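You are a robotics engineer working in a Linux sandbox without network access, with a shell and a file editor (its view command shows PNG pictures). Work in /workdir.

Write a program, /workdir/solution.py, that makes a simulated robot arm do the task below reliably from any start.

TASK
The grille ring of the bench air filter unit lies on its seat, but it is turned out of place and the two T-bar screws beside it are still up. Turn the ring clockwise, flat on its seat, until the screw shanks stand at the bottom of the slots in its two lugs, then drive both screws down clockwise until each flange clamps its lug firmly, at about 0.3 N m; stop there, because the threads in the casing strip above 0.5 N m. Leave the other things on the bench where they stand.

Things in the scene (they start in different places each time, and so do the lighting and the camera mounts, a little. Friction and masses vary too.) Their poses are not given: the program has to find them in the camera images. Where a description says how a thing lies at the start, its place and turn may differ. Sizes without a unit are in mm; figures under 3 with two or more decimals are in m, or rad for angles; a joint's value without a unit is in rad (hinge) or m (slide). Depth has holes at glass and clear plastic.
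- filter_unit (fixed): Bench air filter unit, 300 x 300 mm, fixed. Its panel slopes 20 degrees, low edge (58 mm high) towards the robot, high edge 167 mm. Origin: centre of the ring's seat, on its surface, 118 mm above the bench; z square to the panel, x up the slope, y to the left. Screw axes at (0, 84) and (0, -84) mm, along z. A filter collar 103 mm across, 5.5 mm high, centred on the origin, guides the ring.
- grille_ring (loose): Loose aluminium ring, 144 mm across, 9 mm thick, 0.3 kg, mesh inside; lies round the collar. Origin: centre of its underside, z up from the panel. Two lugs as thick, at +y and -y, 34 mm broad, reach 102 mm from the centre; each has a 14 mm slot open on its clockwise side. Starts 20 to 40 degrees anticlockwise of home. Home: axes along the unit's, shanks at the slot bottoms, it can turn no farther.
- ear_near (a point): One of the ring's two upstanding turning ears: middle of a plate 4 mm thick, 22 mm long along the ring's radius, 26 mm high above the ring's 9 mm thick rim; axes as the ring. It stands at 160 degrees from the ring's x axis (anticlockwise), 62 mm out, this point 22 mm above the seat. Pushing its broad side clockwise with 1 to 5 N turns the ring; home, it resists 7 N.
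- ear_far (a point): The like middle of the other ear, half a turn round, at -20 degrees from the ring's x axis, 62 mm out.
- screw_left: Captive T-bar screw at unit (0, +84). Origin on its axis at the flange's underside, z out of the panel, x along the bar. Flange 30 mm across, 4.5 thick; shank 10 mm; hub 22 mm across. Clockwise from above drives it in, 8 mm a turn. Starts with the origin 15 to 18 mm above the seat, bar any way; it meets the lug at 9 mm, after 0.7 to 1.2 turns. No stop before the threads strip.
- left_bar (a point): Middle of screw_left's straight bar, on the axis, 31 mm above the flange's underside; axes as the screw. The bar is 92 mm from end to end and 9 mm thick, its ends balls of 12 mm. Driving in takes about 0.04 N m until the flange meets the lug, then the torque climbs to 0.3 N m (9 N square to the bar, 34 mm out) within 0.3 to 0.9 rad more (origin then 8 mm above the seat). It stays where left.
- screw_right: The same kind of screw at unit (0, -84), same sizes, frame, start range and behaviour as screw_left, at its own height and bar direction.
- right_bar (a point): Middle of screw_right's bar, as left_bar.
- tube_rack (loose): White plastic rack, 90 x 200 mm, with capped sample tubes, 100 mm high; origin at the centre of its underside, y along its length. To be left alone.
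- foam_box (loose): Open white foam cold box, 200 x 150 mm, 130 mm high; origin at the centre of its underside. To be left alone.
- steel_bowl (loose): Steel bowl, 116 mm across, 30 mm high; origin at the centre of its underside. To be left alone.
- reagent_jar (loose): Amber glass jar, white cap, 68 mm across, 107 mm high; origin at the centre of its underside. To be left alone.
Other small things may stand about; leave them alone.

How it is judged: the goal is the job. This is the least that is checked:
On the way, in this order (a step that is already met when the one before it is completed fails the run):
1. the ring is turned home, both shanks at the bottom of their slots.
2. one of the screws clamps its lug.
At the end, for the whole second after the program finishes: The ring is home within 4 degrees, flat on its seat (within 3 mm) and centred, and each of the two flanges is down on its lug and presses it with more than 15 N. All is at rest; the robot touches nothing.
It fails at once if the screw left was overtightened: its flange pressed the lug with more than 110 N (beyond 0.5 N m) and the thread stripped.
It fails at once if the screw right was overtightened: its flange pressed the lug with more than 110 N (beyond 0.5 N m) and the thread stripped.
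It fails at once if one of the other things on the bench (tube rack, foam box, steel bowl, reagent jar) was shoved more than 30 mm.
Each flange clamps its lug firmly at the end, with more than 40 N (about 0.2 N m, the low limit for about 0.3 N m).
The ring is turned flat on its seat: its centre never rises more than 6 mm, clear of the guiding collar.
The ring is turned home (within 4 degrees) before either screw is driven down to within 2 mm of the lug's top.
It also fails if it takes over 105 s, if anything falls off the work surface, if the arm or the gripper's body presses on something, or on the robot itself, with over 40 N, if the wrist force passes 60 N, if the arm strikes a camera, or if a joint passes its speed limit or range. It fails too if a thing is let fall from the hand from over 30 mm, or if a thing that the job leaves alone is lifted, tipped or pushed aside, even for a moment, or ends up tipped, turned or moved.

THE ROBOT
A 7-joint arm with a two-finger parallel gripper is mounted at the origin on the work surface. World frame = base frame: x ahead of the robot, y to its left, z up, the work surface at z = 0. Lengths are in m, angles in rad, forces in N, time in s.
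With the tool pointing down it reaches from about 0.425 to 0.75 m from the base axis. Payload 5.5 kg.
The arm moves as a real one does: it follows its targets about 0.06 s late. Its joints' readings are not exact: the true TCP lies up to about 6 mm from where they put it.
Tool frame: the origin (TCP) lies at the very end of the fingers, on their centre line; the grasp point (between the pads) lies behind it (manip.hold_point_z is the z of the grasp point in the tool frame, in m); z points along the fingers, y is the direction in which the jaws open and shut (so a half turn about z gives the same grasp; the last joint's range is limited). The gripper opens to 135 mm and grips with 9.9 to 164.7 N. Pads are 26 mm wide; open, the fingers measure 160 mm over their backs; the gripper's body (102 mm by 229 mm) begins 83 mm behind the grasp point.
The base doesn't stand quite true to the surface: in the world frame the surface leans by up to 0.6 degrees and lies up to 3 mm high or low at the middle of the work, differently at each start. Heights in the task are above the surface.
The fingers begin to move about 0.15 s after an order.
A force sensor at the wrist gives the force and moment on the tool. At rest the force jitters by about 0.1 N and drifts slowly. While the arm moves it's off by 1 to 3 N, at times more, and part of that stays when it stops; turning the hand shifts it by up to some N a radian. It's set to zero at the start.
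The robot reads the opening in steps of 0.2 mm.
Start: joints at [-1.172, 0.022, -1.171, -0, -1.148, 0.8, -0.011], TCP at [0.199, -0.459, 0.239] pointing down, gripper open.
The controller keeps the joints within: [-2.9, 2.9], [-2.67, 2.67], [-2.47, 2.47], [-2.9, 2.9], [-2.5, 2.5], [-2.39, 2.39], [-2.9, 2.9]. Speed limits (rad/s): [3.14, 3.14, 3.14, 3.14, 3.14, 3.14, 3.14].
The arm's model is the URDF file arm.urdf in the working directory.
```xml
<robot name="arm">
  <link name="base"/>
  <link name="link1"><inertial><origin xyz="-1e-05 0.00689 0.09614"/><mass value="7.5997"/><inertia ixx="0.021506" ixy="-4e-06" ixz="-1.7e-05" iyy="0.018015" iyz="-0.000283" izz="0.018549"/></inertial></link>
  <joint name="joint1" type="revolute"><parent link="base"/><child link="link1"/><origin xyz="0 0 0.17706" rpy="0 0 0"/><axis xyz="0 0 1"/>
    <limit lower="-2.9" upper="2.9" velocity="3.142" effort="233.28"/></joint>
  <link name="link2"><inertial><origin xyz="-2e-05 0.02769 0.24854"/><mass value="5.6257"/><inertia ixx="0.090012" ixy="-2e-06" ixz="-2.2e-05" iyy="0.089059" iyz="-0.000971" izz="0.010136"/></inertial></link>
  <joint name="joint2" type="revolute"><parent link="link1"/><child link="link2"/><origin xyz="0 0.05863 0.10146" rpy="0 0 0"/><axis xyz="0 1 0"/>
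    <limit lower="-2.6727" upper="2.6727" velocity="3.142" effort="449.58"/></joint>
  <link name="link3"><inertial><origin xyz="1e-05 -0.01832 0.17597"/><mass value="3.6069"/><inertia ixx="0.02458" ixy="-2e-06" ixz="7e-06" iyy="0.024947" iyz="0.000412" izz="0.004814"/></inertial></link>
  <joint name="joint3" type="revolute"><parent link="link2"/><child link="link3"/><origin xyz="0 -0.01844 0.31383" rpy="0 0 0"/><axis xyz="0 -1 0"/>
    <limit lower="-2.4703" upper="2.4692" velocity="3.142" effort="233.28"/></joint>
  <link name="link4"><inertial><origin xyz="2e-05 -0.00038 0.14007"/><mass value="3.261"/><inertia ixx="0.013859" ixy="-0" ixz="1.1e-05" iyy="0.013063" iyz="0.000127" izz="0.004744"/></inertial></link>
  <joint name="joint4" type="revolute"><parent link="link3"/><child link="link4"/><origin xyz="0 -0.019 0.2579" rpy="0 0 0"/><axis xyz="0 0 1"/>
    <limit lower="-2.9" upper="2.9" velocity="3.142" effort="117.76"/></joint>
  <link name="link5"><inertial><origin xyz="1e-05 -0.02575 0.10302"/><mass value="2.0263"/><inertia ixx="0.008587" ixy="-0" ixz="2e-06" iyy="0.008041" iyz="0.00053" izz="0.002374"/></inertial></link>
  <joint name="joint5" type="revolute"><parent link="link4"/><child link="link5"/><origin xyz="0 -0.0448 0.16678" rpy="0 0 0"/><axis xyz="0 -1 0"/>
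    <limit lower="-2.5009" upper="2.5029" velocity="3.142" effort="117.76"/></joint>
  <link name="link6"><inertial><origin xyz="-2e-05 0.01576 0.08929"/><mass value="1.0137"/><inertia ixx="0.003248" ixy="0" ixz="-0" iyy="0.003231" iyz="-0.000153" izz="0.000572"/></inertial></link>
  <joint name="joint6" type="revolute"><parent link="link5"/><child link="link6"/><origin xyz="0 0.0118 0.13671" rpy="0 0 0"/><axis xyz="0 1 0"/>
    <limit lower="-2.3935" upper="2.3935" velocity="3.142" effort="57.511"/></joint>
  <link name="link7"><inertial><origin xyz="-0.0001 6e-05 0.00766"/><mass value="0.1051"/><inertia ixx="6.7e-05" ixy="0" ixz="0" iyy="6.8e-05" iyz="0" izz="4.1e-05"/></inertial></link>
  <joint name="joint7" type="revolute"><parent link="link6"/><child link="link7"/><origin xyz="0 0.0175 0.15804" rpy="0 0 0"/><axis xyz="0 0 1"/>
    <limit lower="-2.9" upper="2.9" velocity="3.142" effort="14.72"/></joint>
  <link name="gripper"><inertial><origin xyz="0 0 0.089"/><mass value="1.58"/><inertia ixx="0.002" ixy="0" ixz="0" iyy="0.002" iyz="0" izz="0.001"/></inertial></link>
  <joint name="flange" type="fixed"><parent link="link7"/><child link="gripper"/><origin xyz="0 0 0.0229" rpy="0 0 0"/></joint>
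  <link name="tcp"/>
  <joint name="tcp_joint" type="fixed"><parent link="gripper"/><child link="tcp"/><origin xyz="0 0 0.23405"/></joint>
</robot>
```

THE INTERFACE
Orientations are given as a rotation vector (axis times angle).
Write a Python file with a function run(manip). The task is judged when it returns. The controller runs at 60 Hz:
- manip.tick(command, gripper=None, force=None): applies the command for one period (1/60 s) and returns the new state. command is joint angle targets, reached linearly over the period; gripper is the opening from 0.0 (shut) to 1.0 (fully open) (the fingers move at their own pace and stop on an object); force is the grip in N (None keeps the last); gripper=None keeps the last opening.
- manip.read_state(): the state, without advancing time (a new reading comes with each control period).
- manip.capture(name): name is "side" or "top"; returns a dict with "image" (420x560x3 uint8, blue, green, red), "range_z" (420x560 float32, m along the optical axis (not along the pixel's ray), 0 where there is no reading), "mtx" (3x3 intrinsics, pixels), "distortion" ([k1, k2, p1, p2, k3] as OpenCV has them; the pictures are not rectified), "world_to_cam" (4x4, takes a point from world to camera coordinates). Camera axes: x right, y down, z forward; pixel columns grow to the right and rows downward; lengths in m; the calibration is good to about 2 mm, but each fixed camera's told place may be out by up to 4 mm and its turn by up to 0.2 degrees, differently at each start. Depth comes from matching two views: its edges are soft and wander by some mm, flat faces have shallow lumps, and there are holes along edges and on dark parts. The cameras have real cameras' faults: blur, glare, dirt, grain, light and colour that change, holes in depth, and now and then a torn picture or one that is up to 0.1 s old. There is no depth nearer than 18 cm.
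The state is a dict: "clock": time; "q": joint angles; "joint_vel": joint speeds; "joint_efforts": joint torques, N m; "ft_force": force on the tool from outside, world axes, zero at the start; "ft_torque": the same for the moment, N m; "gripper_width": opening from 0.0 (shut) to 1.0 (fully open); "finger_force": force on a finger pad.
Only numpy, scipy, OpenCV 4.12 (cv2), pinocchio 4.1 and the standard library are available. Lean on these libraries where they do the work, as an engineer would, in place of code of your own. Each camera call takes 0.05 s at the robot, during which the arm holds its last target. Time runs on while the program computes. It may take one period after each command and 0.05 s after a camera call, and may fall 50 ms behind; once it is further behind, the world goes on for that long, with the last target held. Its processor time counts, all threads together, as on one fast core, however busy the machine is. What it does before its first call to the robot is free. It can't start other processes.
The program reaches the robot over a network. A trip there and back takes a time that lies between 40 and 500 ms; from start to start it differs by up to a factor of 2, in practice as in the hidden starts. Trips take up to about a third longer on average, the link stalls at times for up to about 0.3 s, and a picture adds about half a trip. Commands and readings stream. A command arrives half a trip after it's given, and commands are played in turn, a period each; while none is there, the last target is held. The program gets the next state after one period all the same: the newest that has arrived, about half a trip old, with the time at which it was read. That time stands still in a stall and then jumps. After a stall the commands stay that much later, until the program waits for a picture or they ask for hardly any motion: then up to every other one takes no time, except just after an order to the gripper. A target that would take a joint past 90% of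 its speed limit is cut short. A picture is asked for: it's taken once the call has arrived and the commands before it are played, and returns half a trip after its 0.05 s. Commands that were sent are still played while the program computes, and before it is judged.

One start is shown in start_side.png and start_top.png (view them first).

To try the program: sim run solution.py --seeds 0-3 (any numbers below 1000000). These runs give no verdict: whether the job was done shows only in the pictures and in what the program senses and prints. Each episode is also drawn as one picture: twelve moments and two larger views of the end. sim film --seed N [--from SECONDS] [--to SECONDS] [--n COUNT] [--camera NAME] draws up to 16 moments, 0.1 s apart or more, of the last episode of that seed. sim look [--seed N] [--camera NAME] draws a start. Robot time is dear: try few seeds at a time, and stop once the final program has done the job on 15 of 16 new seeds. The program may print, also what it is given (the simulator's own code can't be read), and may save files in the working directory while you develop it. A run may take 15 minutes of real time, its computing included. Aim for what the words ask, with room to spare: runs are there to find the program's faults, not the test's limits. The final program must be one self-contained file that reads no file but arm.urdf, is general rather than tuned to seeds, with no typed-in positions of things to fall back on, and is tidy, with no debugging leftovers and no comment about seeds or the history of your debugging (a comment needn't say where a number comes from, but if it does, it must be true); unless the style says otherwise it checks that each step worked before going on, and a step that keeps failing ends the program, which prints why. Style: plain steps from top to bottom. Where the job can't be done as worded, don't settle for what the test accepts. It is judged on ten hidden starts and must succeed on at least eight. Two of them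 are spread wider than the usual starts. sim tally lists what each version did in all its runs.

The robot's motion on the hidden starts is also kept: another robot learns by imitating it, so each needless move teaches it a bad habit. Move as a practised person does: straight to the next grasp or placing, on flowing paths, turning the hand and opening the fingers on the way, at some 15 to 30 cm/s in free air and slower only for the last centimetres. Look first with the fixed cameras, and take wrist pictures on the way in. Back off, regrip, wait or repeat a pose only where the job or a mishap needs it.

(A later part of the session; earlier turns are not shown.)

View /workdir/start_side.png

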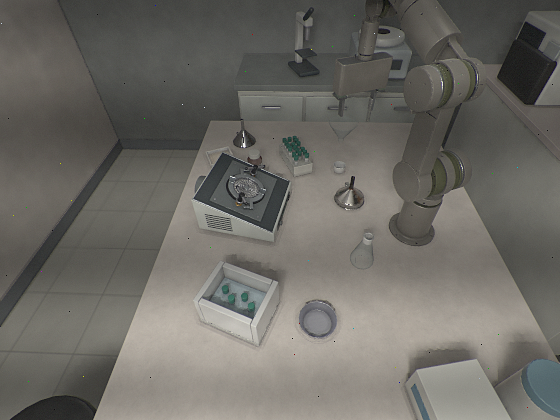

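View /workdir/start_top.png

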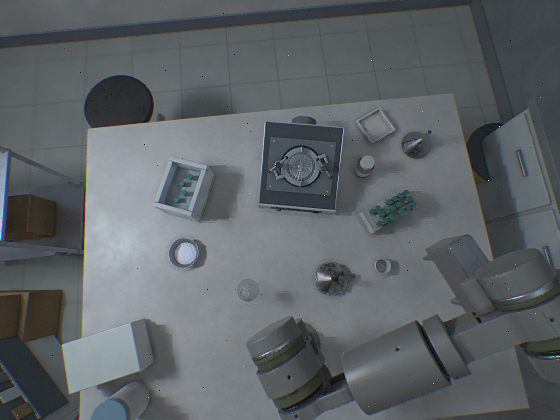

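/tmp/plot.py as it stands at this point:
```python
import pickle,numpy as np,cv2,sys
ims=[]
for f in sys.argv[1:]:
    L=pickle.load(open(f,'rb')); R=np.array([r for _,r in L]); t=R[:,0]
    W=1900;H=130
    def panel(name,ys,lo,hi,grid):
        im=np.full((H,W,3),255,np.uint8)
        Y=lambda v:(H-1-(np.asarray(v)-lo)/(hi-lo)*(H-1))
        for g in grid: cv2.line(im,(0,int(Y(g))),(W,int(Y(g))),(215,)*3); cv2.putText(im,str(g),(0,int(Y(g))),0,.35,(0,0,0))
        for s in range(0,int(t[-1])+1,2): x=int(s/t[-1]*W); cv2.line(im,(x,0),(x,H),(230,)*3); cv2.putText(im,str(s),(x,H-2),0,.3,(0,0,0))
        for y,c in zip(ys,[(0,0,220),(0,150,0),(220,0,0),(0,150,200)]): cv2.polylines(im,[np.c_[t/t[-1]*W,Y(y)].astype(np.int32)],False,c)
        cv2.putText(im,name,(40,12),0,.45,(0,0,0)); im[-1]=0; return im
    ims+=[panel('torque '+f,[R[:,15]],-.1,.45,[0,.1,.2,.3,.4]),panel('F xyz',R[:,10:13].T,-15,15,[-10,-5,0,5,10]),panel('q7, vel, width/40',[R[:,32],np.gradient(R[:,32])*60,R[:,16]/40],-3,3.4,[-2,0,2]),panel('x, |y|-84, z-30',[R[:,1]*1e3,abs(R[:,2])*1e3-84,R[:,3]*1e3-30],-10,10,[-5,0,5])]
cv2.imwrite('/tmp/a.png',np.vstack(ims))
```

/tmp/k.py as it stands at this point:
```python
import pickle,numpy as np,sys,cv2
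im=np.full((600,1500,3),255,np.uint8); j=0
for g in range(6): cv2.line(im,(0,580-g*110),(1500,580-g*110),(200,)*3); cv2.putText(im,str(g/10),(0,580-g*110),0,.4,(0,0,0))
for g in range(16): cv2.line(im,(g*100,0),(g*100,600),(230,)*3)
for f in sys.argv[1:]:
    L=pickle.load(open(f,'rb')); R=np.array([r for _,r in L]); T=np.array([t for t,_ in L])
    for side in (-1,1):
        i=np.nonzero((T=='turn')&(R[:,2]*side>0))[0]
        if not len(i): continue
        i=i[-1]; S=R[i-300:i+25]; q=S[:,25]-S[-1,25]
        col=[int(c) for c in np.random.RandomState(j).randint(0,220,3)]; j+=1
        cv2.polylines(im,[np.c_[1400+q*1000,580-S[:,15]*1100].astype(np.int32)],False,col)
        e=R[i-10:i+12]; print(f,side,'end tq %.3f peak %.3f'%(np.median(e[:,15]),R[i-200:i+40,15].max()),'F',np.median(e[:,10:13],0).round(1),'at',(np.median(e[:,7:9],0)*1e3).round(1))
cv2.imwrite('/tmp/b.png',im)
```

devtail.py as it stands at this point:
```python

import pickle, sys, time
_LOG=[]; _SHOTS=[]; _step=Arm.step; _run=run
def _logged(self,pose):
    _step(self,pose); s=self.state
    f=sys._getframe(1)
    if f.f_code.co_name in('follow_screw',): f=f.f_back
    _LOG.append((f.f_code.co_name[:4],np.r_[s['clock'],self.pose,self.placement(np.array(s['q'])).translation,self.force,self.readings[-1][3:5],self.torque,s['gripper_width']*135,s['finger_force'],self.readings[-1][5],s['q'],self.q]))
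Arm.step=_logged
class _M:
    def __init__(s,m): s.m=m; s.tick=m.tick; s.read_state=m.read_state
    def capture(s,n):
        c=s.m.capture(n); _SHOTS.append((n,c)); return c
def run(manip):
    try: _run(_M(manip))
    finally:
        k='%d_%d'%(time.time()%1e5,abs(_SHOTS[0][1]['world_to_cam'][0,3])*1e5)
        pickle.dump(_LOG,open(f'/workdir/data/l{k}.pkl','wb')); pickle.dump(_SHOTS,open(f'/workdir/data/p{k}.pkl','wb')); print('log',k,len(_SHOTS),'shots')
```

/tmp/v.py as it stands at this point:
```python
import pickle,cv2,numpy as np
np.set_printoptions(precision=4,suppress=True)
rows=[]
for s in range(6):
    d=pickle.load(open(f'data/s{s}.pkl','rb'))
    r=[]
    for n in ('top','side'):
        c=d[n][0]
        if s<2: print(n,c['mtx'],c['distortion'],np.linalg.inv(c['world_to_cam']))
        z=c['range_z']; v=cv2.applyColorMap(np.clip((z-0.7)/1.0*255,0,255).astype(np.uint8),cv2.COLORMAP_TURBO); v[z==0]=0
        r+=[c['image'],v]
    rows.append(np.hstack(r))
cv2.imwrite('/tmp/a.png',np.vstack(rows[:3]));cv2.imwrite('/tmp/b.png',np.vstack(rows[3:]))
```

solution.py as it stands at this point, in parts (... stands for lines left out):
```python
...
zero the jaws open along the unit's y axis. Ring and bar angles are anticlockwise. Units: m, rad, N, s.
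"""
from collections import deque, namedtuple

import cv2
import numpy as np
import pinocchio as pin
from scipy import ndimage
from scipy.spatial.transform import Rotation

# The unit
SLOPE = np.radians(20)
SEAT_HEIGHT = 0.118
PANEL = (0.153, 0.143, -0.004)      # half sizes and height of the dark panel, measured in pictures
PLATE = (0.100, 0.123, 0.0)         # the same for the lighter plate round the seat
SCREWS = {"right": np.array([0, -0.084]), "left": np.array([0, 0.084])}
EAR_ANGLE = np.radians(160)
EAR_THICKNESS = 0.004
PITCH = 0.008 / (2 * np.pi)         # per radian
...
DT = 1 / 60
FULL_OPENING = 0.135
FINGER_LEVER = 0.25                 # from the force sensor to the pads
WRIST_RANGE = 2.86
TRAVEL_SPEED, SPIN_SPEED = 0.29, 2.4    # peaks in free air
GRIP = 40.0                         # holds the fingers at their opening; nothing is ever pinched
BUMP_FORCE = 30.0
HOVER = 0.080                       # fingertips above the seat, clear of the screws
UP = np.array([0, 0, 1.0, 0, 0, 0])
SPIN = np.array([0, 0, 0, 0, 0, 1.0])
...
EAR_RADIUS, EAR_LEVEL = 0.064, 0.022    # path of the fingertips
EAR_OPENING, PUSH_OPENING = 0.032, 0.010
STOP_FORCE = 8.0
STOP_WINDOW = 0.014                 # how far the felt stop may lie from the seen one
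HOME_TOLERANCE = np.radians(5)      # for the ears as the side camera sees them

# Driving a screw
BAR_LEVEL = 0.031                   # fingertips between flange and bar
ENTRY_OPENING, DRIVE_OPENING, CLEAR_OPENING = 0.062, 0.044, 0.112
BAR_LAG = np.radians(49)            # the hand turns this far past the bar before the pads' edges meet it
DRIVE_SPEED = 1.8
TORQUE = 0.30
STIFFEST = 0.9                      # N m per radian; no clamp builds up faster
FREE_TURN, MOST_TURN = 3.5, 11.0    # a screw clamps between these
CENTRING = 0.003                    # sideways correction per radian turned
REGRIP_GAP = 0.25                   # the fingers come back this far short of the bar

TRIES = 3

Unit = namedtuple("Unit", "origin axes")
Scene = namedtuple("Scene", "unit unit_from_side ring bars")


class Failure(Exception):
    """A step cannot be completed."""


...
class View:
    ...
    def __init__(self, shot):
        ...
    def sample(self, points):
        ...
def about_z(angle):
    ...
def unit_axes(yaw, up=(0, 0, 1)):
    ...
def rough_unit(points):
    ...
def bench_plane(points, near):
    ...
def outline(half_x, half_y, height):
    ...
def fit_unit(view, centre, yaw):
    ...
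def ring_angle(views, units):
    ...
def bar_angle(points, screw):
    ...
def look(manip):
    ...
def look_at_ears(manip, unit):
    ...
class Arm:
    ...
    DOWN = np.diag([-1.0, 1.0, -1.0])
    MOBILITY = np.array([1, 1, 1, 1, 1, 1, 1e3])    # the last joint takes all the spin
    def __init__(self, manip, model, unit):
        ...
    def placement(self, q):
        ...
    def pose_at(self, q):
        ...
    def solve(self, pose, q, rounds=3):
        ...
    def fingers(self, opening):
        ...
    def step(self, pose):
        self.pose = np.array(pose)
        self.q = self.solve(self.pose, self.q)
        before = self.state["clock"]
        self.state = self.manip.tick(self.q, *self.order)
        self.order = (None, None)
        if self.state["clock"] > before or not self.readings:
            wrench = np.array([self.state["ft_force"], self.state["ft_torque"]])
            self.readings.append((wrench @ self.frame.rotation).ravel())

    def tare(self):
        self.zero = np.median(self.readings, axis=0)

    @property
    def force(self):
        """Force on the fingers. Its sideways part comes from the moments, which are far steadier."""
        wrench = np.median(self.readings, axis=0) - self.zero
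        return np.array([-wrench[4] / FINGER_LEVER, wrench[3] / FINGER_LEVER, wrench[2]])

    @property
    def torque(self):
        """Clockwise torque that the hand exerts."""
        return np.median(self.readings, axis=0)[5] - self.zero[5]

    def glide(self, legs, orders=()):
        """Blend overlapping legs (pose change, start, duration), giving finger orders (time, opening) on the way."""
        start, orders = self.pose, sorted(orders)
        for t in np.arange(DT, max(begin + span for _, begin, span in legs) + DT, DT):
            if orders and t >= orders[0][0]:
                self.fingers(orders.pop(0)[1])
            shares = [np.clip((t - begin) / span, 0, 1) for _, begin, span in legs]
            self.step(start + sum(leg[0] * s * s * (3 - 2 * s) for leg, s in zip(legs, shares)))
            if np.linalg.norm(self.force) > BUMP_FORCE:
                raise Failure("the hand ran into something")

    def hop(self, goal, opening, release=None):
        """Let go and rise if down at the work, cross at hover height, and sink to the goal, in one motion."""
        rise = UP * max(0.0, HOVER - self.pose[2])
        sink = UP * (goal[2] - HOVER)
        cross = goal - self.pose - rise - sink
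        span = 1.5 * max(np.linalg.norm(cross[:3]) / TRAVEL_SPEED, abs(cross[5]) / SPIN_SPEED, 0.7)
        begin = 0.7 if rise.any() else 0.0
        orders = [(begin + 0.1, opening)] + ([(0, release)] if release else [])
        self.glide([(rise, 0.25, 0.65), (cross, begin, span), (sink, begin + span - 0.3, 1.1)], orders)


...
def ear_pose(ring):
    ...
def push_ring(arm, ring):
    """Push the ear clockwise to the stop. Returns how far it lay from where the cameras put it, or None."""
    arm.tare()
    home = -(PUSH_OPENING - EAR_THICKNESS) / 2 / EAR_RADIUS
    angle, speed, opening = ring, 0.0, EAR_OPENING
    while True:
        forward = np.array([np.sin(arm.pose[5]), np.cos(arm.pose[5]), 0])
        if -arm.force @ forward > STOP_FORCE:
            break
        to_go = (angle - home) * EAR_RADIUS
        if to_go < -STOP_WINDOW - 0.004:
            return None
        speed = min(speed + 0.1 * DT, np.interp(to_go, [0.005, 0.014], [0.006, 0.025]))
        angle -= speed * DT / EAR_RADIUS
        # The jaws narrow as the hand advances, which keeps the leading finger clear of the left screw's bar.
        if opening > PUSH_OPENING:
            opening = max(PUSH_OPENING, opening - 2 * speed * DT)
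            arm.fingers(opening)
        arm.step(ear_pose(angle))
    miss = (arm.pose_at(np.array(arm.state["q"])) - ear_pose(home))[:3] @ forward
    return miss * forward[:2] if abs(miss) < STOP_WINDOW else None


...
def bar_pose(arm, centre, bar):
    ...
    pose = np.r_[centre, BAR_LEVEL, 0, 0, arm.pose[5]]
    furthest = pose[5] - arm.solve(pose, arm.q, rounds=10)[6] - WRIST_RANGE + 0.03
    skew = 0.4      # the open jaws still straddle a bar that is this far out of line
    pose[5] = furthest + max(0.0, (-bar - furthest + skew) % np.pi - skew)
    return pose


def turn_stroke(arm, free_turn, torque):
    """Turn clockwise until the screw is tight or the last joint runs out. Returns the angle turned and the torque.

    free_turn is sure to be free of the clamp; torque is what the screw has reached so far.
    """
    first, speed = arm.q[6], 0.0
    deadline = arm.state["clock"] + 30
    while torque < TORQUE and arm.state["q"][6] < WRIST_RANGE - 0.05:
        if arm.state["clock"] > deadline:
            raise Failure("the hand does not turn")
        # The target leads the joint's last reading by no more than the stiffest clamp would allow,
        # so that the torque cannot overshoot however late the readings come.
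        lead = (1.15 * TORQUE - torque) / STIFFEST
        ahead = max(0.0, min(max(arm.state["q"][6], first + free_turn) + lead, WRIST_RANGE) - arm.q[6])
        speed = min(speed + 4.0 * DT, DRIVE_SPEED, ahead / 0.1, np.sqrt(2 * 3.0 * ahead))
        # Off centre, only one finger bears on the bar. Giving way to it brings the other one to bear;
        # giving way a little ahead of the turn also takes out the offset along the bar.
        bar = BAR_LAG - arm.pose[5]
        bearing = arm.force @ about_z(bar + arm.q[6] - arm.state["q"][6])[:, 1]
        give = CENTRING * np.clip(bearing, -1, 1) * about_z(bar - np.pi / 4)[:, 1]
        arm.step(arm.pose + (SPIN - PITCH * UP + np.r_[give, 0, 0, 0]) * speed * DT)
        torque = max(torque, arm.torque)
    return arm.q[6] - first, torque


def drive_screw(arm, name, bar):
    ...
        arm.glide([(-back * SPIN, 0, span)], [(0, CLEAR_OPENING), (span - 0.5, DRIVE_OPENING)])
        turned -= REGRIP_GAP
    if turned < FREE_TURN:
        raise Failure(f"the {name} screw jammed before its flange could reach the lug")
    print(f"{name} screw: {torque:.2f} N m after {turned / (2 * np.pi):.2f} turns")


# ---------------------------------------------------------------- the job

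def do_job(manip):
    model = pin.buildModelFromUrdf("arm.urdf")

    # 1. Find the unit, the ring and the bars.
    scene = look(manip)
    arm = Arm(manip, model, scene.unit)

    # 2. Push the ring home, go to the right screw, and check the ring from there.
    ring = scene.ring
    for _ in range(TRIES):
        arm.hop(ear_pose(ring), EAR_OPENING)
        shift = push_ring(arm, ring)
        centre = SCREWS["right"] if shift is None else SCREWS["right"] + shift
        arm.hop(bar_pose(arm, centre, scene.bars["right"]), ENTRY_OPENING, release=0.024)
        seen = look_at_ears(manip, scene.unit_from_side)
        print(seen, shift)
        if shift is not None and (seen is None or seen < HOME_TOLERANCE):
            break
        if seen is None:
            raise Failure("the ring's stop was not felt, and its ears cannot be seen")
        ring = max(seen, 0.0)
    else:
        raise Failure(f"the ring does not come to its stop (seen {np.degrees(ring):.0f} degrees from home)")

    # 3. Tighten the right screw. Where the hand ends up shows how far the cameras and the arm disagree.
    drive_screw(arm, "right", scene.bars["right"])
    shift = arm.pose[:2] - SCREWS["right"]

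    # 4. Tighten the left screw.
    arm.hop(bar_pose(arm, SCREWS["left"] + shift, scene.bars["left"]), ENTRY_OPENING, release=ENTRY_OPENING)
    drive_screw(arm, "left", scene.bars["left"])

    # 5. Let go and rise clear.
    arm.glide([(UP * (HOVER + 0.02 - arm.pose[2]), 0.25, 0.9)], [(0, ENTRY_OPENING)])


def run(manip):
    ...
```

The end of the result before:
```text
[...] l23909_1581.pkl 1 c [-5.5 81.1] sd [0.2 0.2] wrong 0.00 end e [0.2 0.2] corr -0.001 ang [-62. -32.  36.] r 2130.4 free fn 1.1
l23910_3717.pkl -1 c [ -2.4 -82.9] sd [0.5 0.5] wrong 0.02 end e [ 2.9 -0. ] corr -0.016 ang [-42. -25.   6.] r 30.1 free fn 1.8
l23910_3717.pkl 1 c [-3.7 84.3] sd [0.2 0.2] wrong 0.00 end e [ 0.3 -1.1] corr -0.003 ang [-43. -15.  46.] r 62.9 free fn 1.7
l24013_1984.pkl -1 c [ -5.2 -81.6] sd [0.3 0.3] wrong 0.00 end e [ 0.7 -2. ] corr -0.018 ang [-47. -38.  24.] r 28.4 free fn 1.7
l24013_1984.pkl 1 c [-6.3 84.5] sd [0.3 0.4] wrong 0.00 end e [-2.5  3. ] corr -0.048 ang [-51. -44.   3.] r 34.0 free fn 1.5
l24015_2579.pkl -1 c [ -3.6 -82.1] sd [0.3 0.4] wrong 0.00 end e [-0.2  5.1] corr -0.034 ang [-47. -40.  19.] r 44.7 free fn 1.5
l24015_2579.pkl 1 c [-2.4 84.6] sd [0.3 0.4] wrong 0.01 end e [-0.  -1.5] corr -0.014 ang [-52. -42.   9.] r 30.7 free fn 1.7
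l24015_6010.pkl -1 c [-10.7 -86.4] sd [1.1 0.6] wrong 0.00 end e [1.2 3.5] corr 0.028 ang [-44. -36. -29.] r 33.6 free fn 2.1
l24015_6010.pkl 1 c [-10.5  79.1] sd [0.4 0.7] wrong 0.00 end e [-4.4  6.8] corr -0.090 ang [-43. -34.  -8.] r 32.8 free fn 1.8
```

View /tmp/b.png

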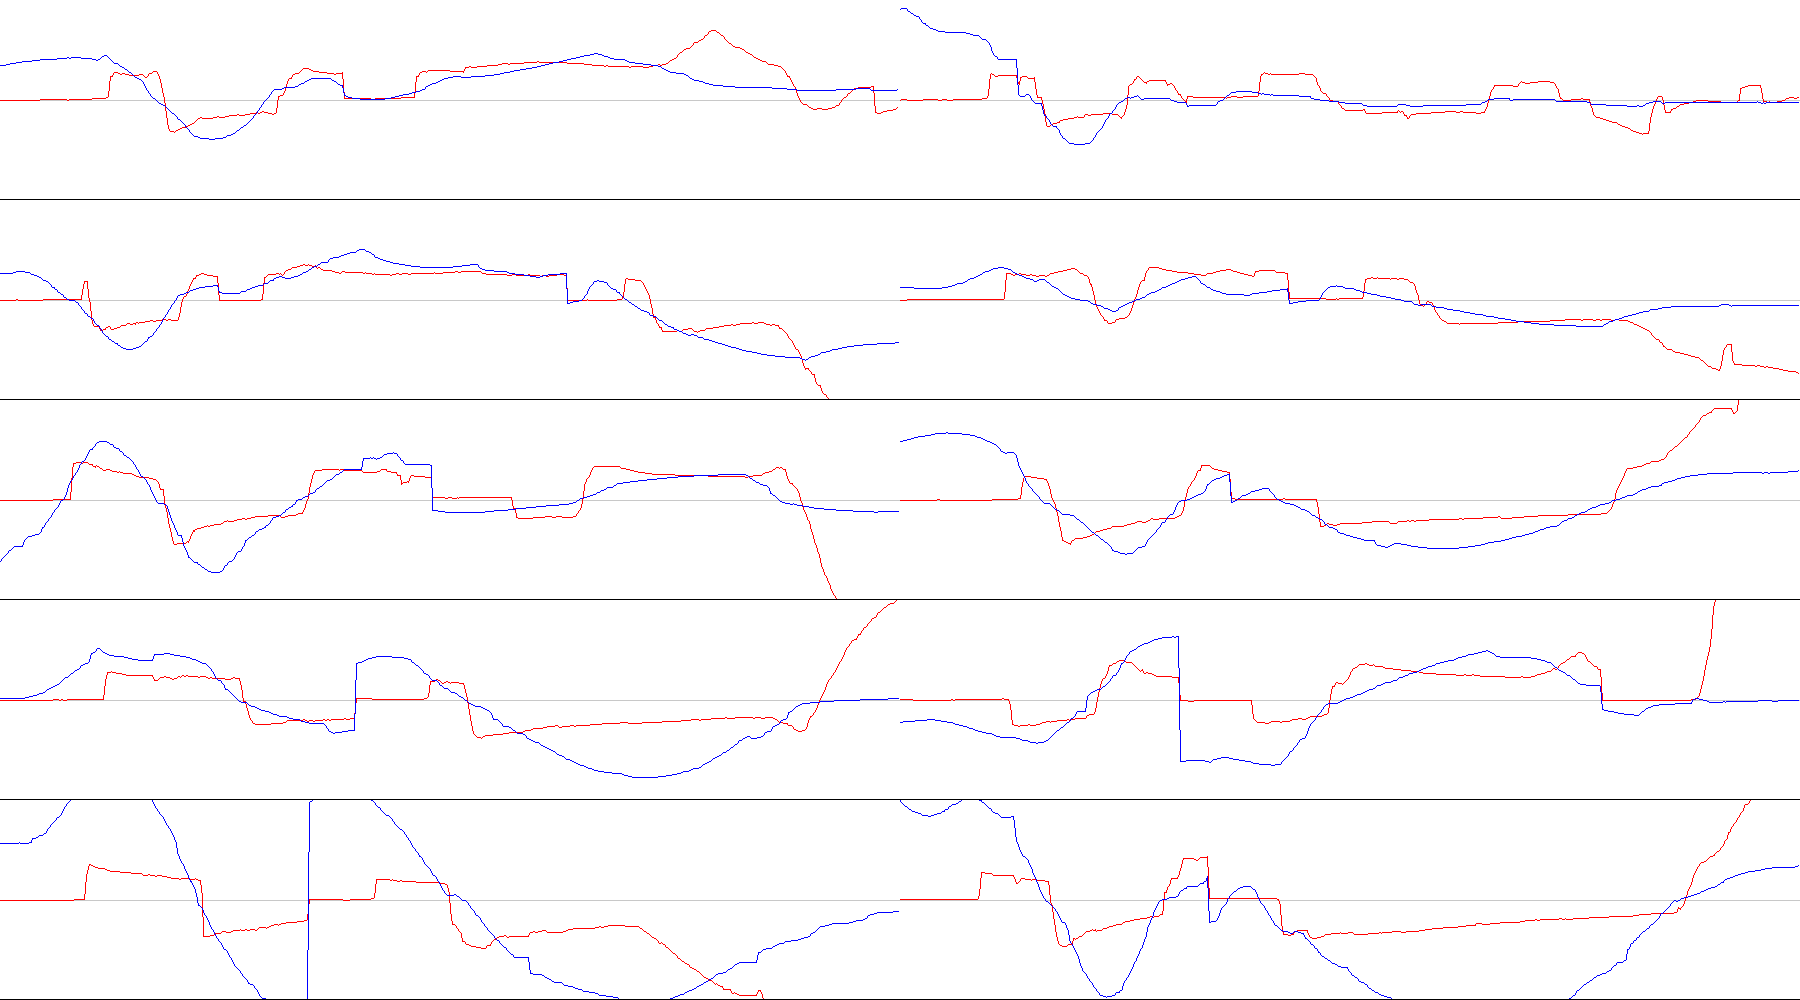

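```bash
cd /workdir; python3 - <<'E'
s=open('solution.py').read()
a=s.index('def turn_stroke'); b=s.index('# ---------------------------------------------------------------- the job')
s=s[:a]+'''class Axis:
    """Where a screw's axis lies for the arm, found by feel.

    Off centre, only one finger bears on the bar, and the direction of the force tells which. That puts
    the axis on one side of a line through the hand; the lines cross as the bar turns.
    """

    def __init__(self, guess, spread):
        steps = np.linspace(-3 * spread, 3 * spread, 61)
        offsets = np.array([(x, y) for x in steps for y in steps])
        self.places = guess + offsets
        self.belief = np.exp(-0.5 * (offsets ** 2).sum(1) / spread ** 2)
        self.centre = np.array(guess)

    def update(self, felt, turn):
        across = about_z(BAR_LAG - felt.spin)[:2, 1]
        bearing = felt.force[:2] @ across
        if abs(bearing) > 0.7:
            side = np.sign(bearing) * (self.places - felt.place) @ across
            self.belief *= (0.05 + special.expit(side / 0.0005)) ** (8 * turn)
            self.belief /= self.belief.sum()
            self.centre = self.belief @ self.places

    def torque(self, felt):
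        """The hand's clockwise torque about this axis."""
        x, y = felt.place - self.centre
        return felt.torque + x * felt.force[1] - y * felt.force[0]


def turn_stroke(arm, axis, free_turn, torque):
    """Turn clockwise until the screw is tight or the last joint runs out. Returns the angle turned and the torque.

    free_turn is sure to be free of the clamp; torque is what the screw has reached so far.
    """
    first, speed, felt = arm.q[6], 0.0, arm.feel()
    deadline = arm.state["clock"] + 30
    while torque < TORQUE - RUN_ON and arm.state["q"][6] < WRIST_RANGE - 0.05:
        if arm.state["clock"] > deadline:
            raise Failure("the hand does not turn")
        # The target leads the joint's last reading by no more than the stiffest clamp would allow,
        # so that the torque cannot run away however late the readings come.
        lead = (TORQUE + 2 * RUN_ON - torque) / STIFFEST
        ahead = max(0.0, min(max(arm.state["q"][6], first + free_turn) + lead, WRIST_RANGE) - arm.q[6])
        speed = min(speed + 4.0 * DT, DRIVE_SPEED, ahead / 0.1, np.sqrt(2 * 3.0 * ahead))
        running_free = torque < CLAMPING
        centring = CENTRING * (axis.centre - arm.pose[:2]) * running_free
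        arm.step(arm.pose + (SPIN - PITCH * UP + np.r_[centring, 0, 0, 0, 0]) * speed * DT)
        before, felt = felt, arm.feel()
        if running_free:
            axis.update(felt, max(0.0, felt.spin - before.spin))
        torque = axis.torque(felt) if running_free else max(torque, axis.torque(felt))
    return arm.q[6] - first, torque


def drive_screw(arm, name, bar, spread):
    """Tighten the screw that the fingers straddle, whose axis is known to about spread. Returns the axis as felt."""
    arm.tare()
    arm.fingers(DRIVE_OPENING)
    axis = Axis(arm.pose[:2], spread)
    turned = (arm.pose[5] + bar + np.pi / 2) % np.pi - np.pi / 2 - BAR_LAG
    torque = 0.0
    while True:
        stroke, torque = turn_stroke(arm, axis, max(0.0, FREE_TURN - turned), torque)
        turned += stroke
        if torque > TORQUE - 2 * RUN_ON:
            break
        if turned > MOST_TURN:
            raise Failure(f"the {name} screw does not clamp")
        # The wrist has run out: open past the bar's ends and swing half a turn back.
        back = np.pi + REGRIP_GAP
        span = 1.5 * back / SPIN_SPEED
        arm.glide([(-back * SPIN, 0, span)], [(0, CLEAR_OPENING), (span - 0.5, DRIVE_OPENING)])
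        turned -= REGRIP_GAP
    if turned < FREE_TURN:
        raise Failure(f"the {name} screw jammed before its flange could reach the lug")
    print(f"The {name} screw is tight: stopped at {torque:.2f} N m after {turned / (2 * np.pi):.2f} turns.")
    return axis.centre


'''+s[b:]
a=s.index('        if self.state["clock"] > before or'); b=s.index('    def glide')
s=s[:a]+'''        if self.state["clock"] > before or not self.readings:
            q = np.array(self.state["q"])
            wrench = np.array([self.state["ft_force"], self.state["ft_torque"]]) @ self.frame.rotation
            spin = self.pose[5] + q[6] - self.q[6]
            self.readings.append(np.r_[wrench.ravel(), self.placement(q).translation[:2], spin])

    def tare(self):
        self.zero = np.median(self.readings, axis=0)[:6]

    def feel(self):
        """The smoothed force on the fingers and clockwise torque of the hand, and where the hand was meanwhile."""
        reading = np.median(self.readings, axis=0)
        _, _, push, roll, pitch, torque = reading[:6] - self.zero
        # The sideways force is taken from the moments, which are far steadier than the force readings.
        force = np.array([-pitch / FINGER_LEVER, roll / FINGER_LEVER, push])
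        return Felt(force, torque, reading[6:8], reading[8])

'''+s[b:]
s=s.replace("np.linalg.norm(self.force) > BUMP_FORCE","t > 0.8 and np.linalg.norm(self.feel().force) > BUMP_FORCE")
s=s.replace('''        forward = np.array([np.sin(arm.pose[5]), np.cos(arm.pose[5]), 0])
        if -arm.force @ forward > STOP_FORCE:''','''        felt, forward = arm.feel(), np.array([np.sin(arm.pose[5]), np.cos(arm.pose[5])])
        if -felt.force[:2] @ forward > STOP_FORCE:''')
s=s.replace('''(arm.pose_at(np.array(arm.state["q"])) - ear_pose(home))[:3] @ forward''','''(felt.place - ear_pose(home)[:2]) @ forward''').replace("miss * forward[:2]","miss * forward")
s=s.replace("[0.005, 0.014], [0.006, 0.025]","[0.008, 0.016], [0.006, 0.025]")
s=s.replace('Scene = namedtuple','Felt = namedtuple("Felt", "force torque place spin")\nScene = namedtuple').replace("import ndimage","import ndimage, special")
s=s.replace("abs(cross[5]) / SPIN_SPEED","(abs(cross[5]) + 0.3) / SPIN_SPEED")
s=s.replace("CENTRING = 0.003                    # sideways correction per radian turned","CENTRING = 1.5                      # rate at which the hand closes in on the axis, per radian turned")
s=s.replace("TORQUE = 0.30\n","TORQUE = 0.30\nRUN_ON = 0.015                      # torque that commands already under way still add\nCLAMPING = 0.13                     # above this torque the flange is on the lug\n")
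s=s.replace("0.062, 0.044, 0.112","0.064, 0.048, 0.112").replace("np.radians(49)","np.radians(52)")
s=s.replace('''    drive_screw(arm, "right", scene.bars["right"])
    shift = arm.pose[:2] - SCREWS["right"]
''','''    shift = drive_screw(arm, "right", scene.bars["right"], spread=0.006) - SCREWS["right"]
''').replace('scene.bars["left"])\n\n    # 5','scene.bars["left"], spread=0.003)\n\n    # 5').replace("Where the hand ends up shows","Its axis, as felt, shows")
s=s.replace("        print(seen, shift)\n","")
open('solution.py','w').write(s)
d=open('devtail.py').read()
d=d.replace("self.force,self.readings[-1][3:5],self.torque,","self.feel().force,self.readings[-1][3:5],(f.f_locals['axis'].torque(self.feel()) if f.f_code.co_name=='turn_stroke' else self.feel().torque),")
d+='''
_pr=push_ring; _le=look_at_ears; _ds=drive_screw; _lk=look
def push_ring(*a):
    r=_pr(*a); print('stop shift',None if r is None else (r*1e3).round(1)); return r
def look_at_ears(*a):
    r=_le(*a); print('ears',None if r is None else round(np.degrees(r),1)); return r
def look(*a):
    r=_lk(*a); print('unit',r.unit.origin.round(3),'yaw %.0f ring %.1f'%(np.degrees(np.arctan2(r.unit.axes[1,0],r.unit.axes[0,0])),np.degrees(r.ring))); return r
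def drive_screw(arm,name,*a,**k):
    r=_ds(arm,name,*a,**k); print('axis',((r-SCREWS[name])*1e3).round(1),'hand off',((arm.feel().place-r)*1e3).round(1)); globals()['_ARM']=arm; return r
'''
open('devtail.py','w').write(d)
E
cat > probe.py <<'E'

_job=do_job
def do_job(manip):
    _job(manip); arm=_ARM
    arm.hop(np.array([-.07,.085,.014,0,0,arm.pose[5]]),0.0); arm.glide([(0*UP,0,.4)]); arm.tare()
    while arm.feel().force[2]<5 and arm.pose[2]>-.015: arm.step(arm.pose-UP*.003*DT)
    print('plate felt at z %.1f'%(1e3*arm.placement(np.array(arm.state['q'])).translation[2]))
    arm.glide([(.05*UP,0,.7)])
E
sed -i 's/radians(49)/radians(52)/' /tmp/c.py
cat solution.py devtail.py probe.py > dev.py; sim run dev.py --seeds 2,5,6,7 || sim run dev.py --seeds 5-8; F=$(ls -t data/l[0-9]*.pkl | head -4); python3 /tmp/plot.py $F;  python3 /tmp/k.py $F
```

View /tmp/a.png

```text
seed 2: ran (52.73 s, 0.07 s of it while the program computed)
  peaks (forces smoothed over 0.04 s; joint_speed as a share of its limit): {'wrist_N': 20.17, 'joint_speed': 0.76}
  printed:
    unit [0.633 0.014 0.12 ] yaw -12 ring 22.0
    stop shift [-2.  -5.2]
    ears 1.2
    The right screw is tight: stopped at 0.29 N m after 1.00 turns.
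    axis [-10.   -3.7] hand off [-0.2  2.2]
    The left screw is tight: stopped at 0.30 N m after 1.14 turns.
    axis [-9.  -2.9] hand off [0.7 0.4]
    plate felt at z -2.9
    log 24160_6010 3 shots
seed 5: ran (47.97 s, 0.07 s of it while the program computed)
  peaks (forces smoothed over 0.04 s; joint_speed as a share of its limit): {'wrist_N': 20.35, 'joint_speed': 0.76}
  printed:
    unit [ 0.618 -0.071  0.115] yaw -6 ring 23.0
    stop shift [0.5 0.9]
    ears -0.4
    The right screw is tight: stopped at 0.29 N m after 0.86 turns.
    axis [-3.3  1.8] hand off [-1.3  1.7]
    The left screw is tight: stopped at 0.29 N m after 1.23 turns.
    axis [-4.7  1.5] hand off [-0.2 -0.9]
    plate felt at z -1.0
    log 24150_1219 3 shots
seed 6: ran (48.71 s, 0.07 s of it while the program computed)
  peaks (forces smoothed over 0.04 s; joint_speed as a share of its limit): {'wrist_N': 18.07, 'joint_speed': 0.77}
  printed:
    unit [ 0.509 -0.043  0.121] yaw -4 ring 27.5
    stop shift [0.2 0.5]
    ears 0.2
    The right screw is tight: stopped at 0.29 N m after 1.21 turns.
    axis [-3.7  1.6] hand off [-0.6  1.7]
    The left screw is tight: stopped at 0.30 N m after 1.01 turns.
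    axis [-4.3 -0.3] hand off [ 0.5 -1.8]
    plate felt at z -2.7
    log 24151_459 3 shots
seed 7: ran (51.45 s, 0.07 s of it while the program computed)
  peaks (forces smoothed over 0.04 s; joint_speed as a share of its limit): {'wrist_N': 22.33, 'joint_speed': 0.78}
  printed:
    unit [0.556 0.004 0.121] yaw -8 ring 37.0
    stop shift [-0.2 -0.3]
    ears -2.0
    The right screw is tight: stopped at 0.29 N m after 1.09 turns.
    axis [-4.9  2.1] hand off [-0.5  2.2]
    The left screw is tight: stopped at 0.29 N m after 0.95 turns.
    axis [-5.6 -1.5] hand off [ 0.5 -0.2]
    plate felt at z -3.6
    log 24162_2931 3 shots
seed 2 drawn, picture: /workdir/pics/film_20_2.png
seed 5 drawn, picture: /workdir/pics/film_20_5.png
seed 6 drawn, picture: /workdir/pics/film_20_6.png
seed 7 drawn, picture: /workdir/pics/film_20_7.png
4 run
data/l24162_2931.pkl -1 end tq 0.294 peak 0.338 F [0.1 5.1 9. ] at [ -5.3 -79.7]
data/l24162_2931.pkl 1 end tq 0.290 peak 0.326 F [ 7.5  1.7 -1.5] at [-5.1 82.3]
data/l24160_6010.pkl -1 end tq 0.280 peak 0.309 F [ 1.8  8.4 -4.4] at [-10.2 -85.5]
data/l24160_6010.pkl 1 end tq 0.302 peak 0.337 F [-9.4 -8.  -0.4] at [-8.3 81.5]
data/l24151_459.pkl -1 end tq 0.294 peak 0.322 F [ 8.6 10.6 -2. ] at [ -4.3 -80.8]
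data/l24151_459.pkl 1 end tq 0.305 peak 0.359 F [-8.7 -9.1  2.3] at [-3.9 82. ]
data/l24150_1219.pkl -1 end tq 0.298 peak 0.327 F [ 7.3  6.1 -9.2] at [ -4.6 -80.6]
data/l24150_1219.pkl 1 end tq 0.287 peak 0.292 F [-3.5 -0.9  1.7] at [-4.9 84.7]
```

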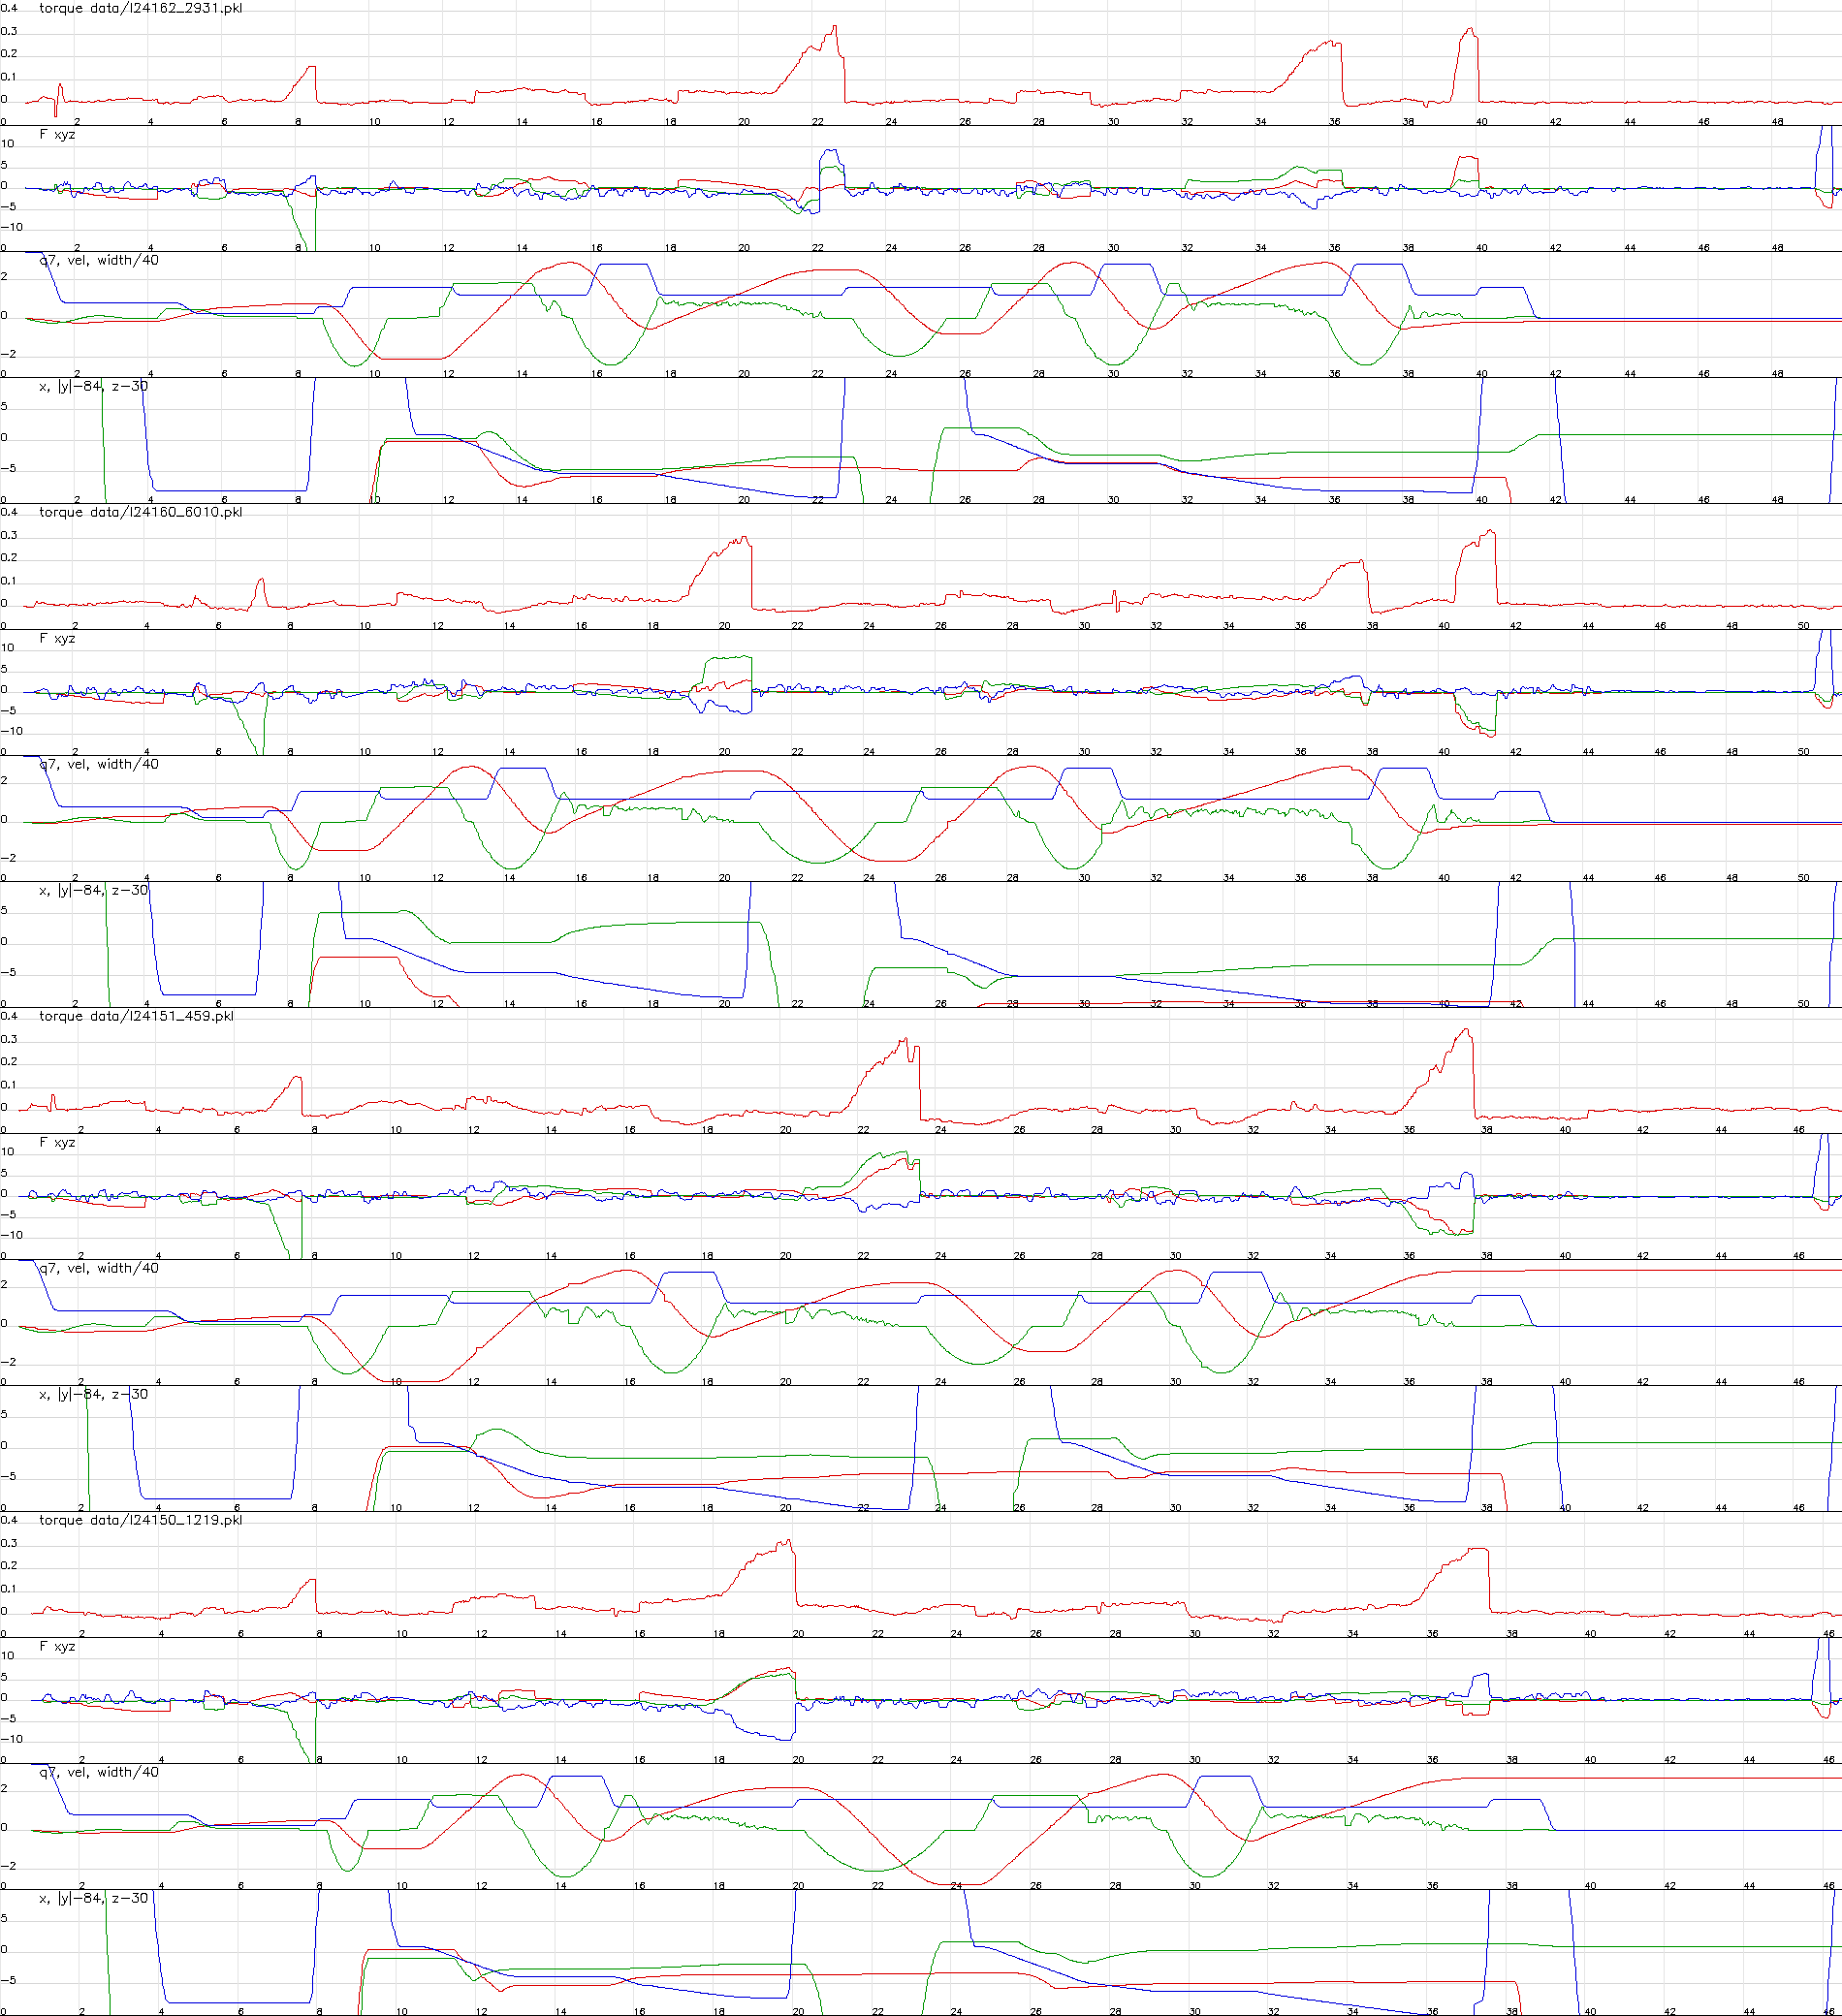

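```bash
cd /workdir; cat > /tmp/b.py <<'E'
import pickle,numpy as np,sys,cv2
rows=[]
for f in sys.argv[1:]:
    L=pickle.load(open(f,'rb')); R=np.array([r for _,r in L]); T=np.array([t for t,_ in L]); row=[]
    for side in (-1,1):
        m=(R[:,2]*side>.07)&(abs(R[:,1])<.02)&(R[:,3]<.033); S=R[m]; t=T[m]
        im=np.full((330,900,3),255,np.uint8)
        for g in (-.05,0,.05,.1,.15): y=int(230-g*1400); cv2.line(im,(0,y),(900,y),(200,)*3); cv2.putText(im,str(g),(0,y),0,.4,(0,0,0))
        for r,k in zip(S,t): cv2.circle(im,(int(450+r[25]*150),int(230-r[15]*1400)),1,(0,0,255) if k=='turn' else (255,0,0),-1)
        im[-1]=0; row.append(im)
    rows.append(np.hstack(row))
cv2.imwrite('/tmp/b.png',np.vstack(rows))
E
python3 /tmp/b.py $(ls -t data/l[0-9]*.pkl | head -4)
```

View /tmp/b.png

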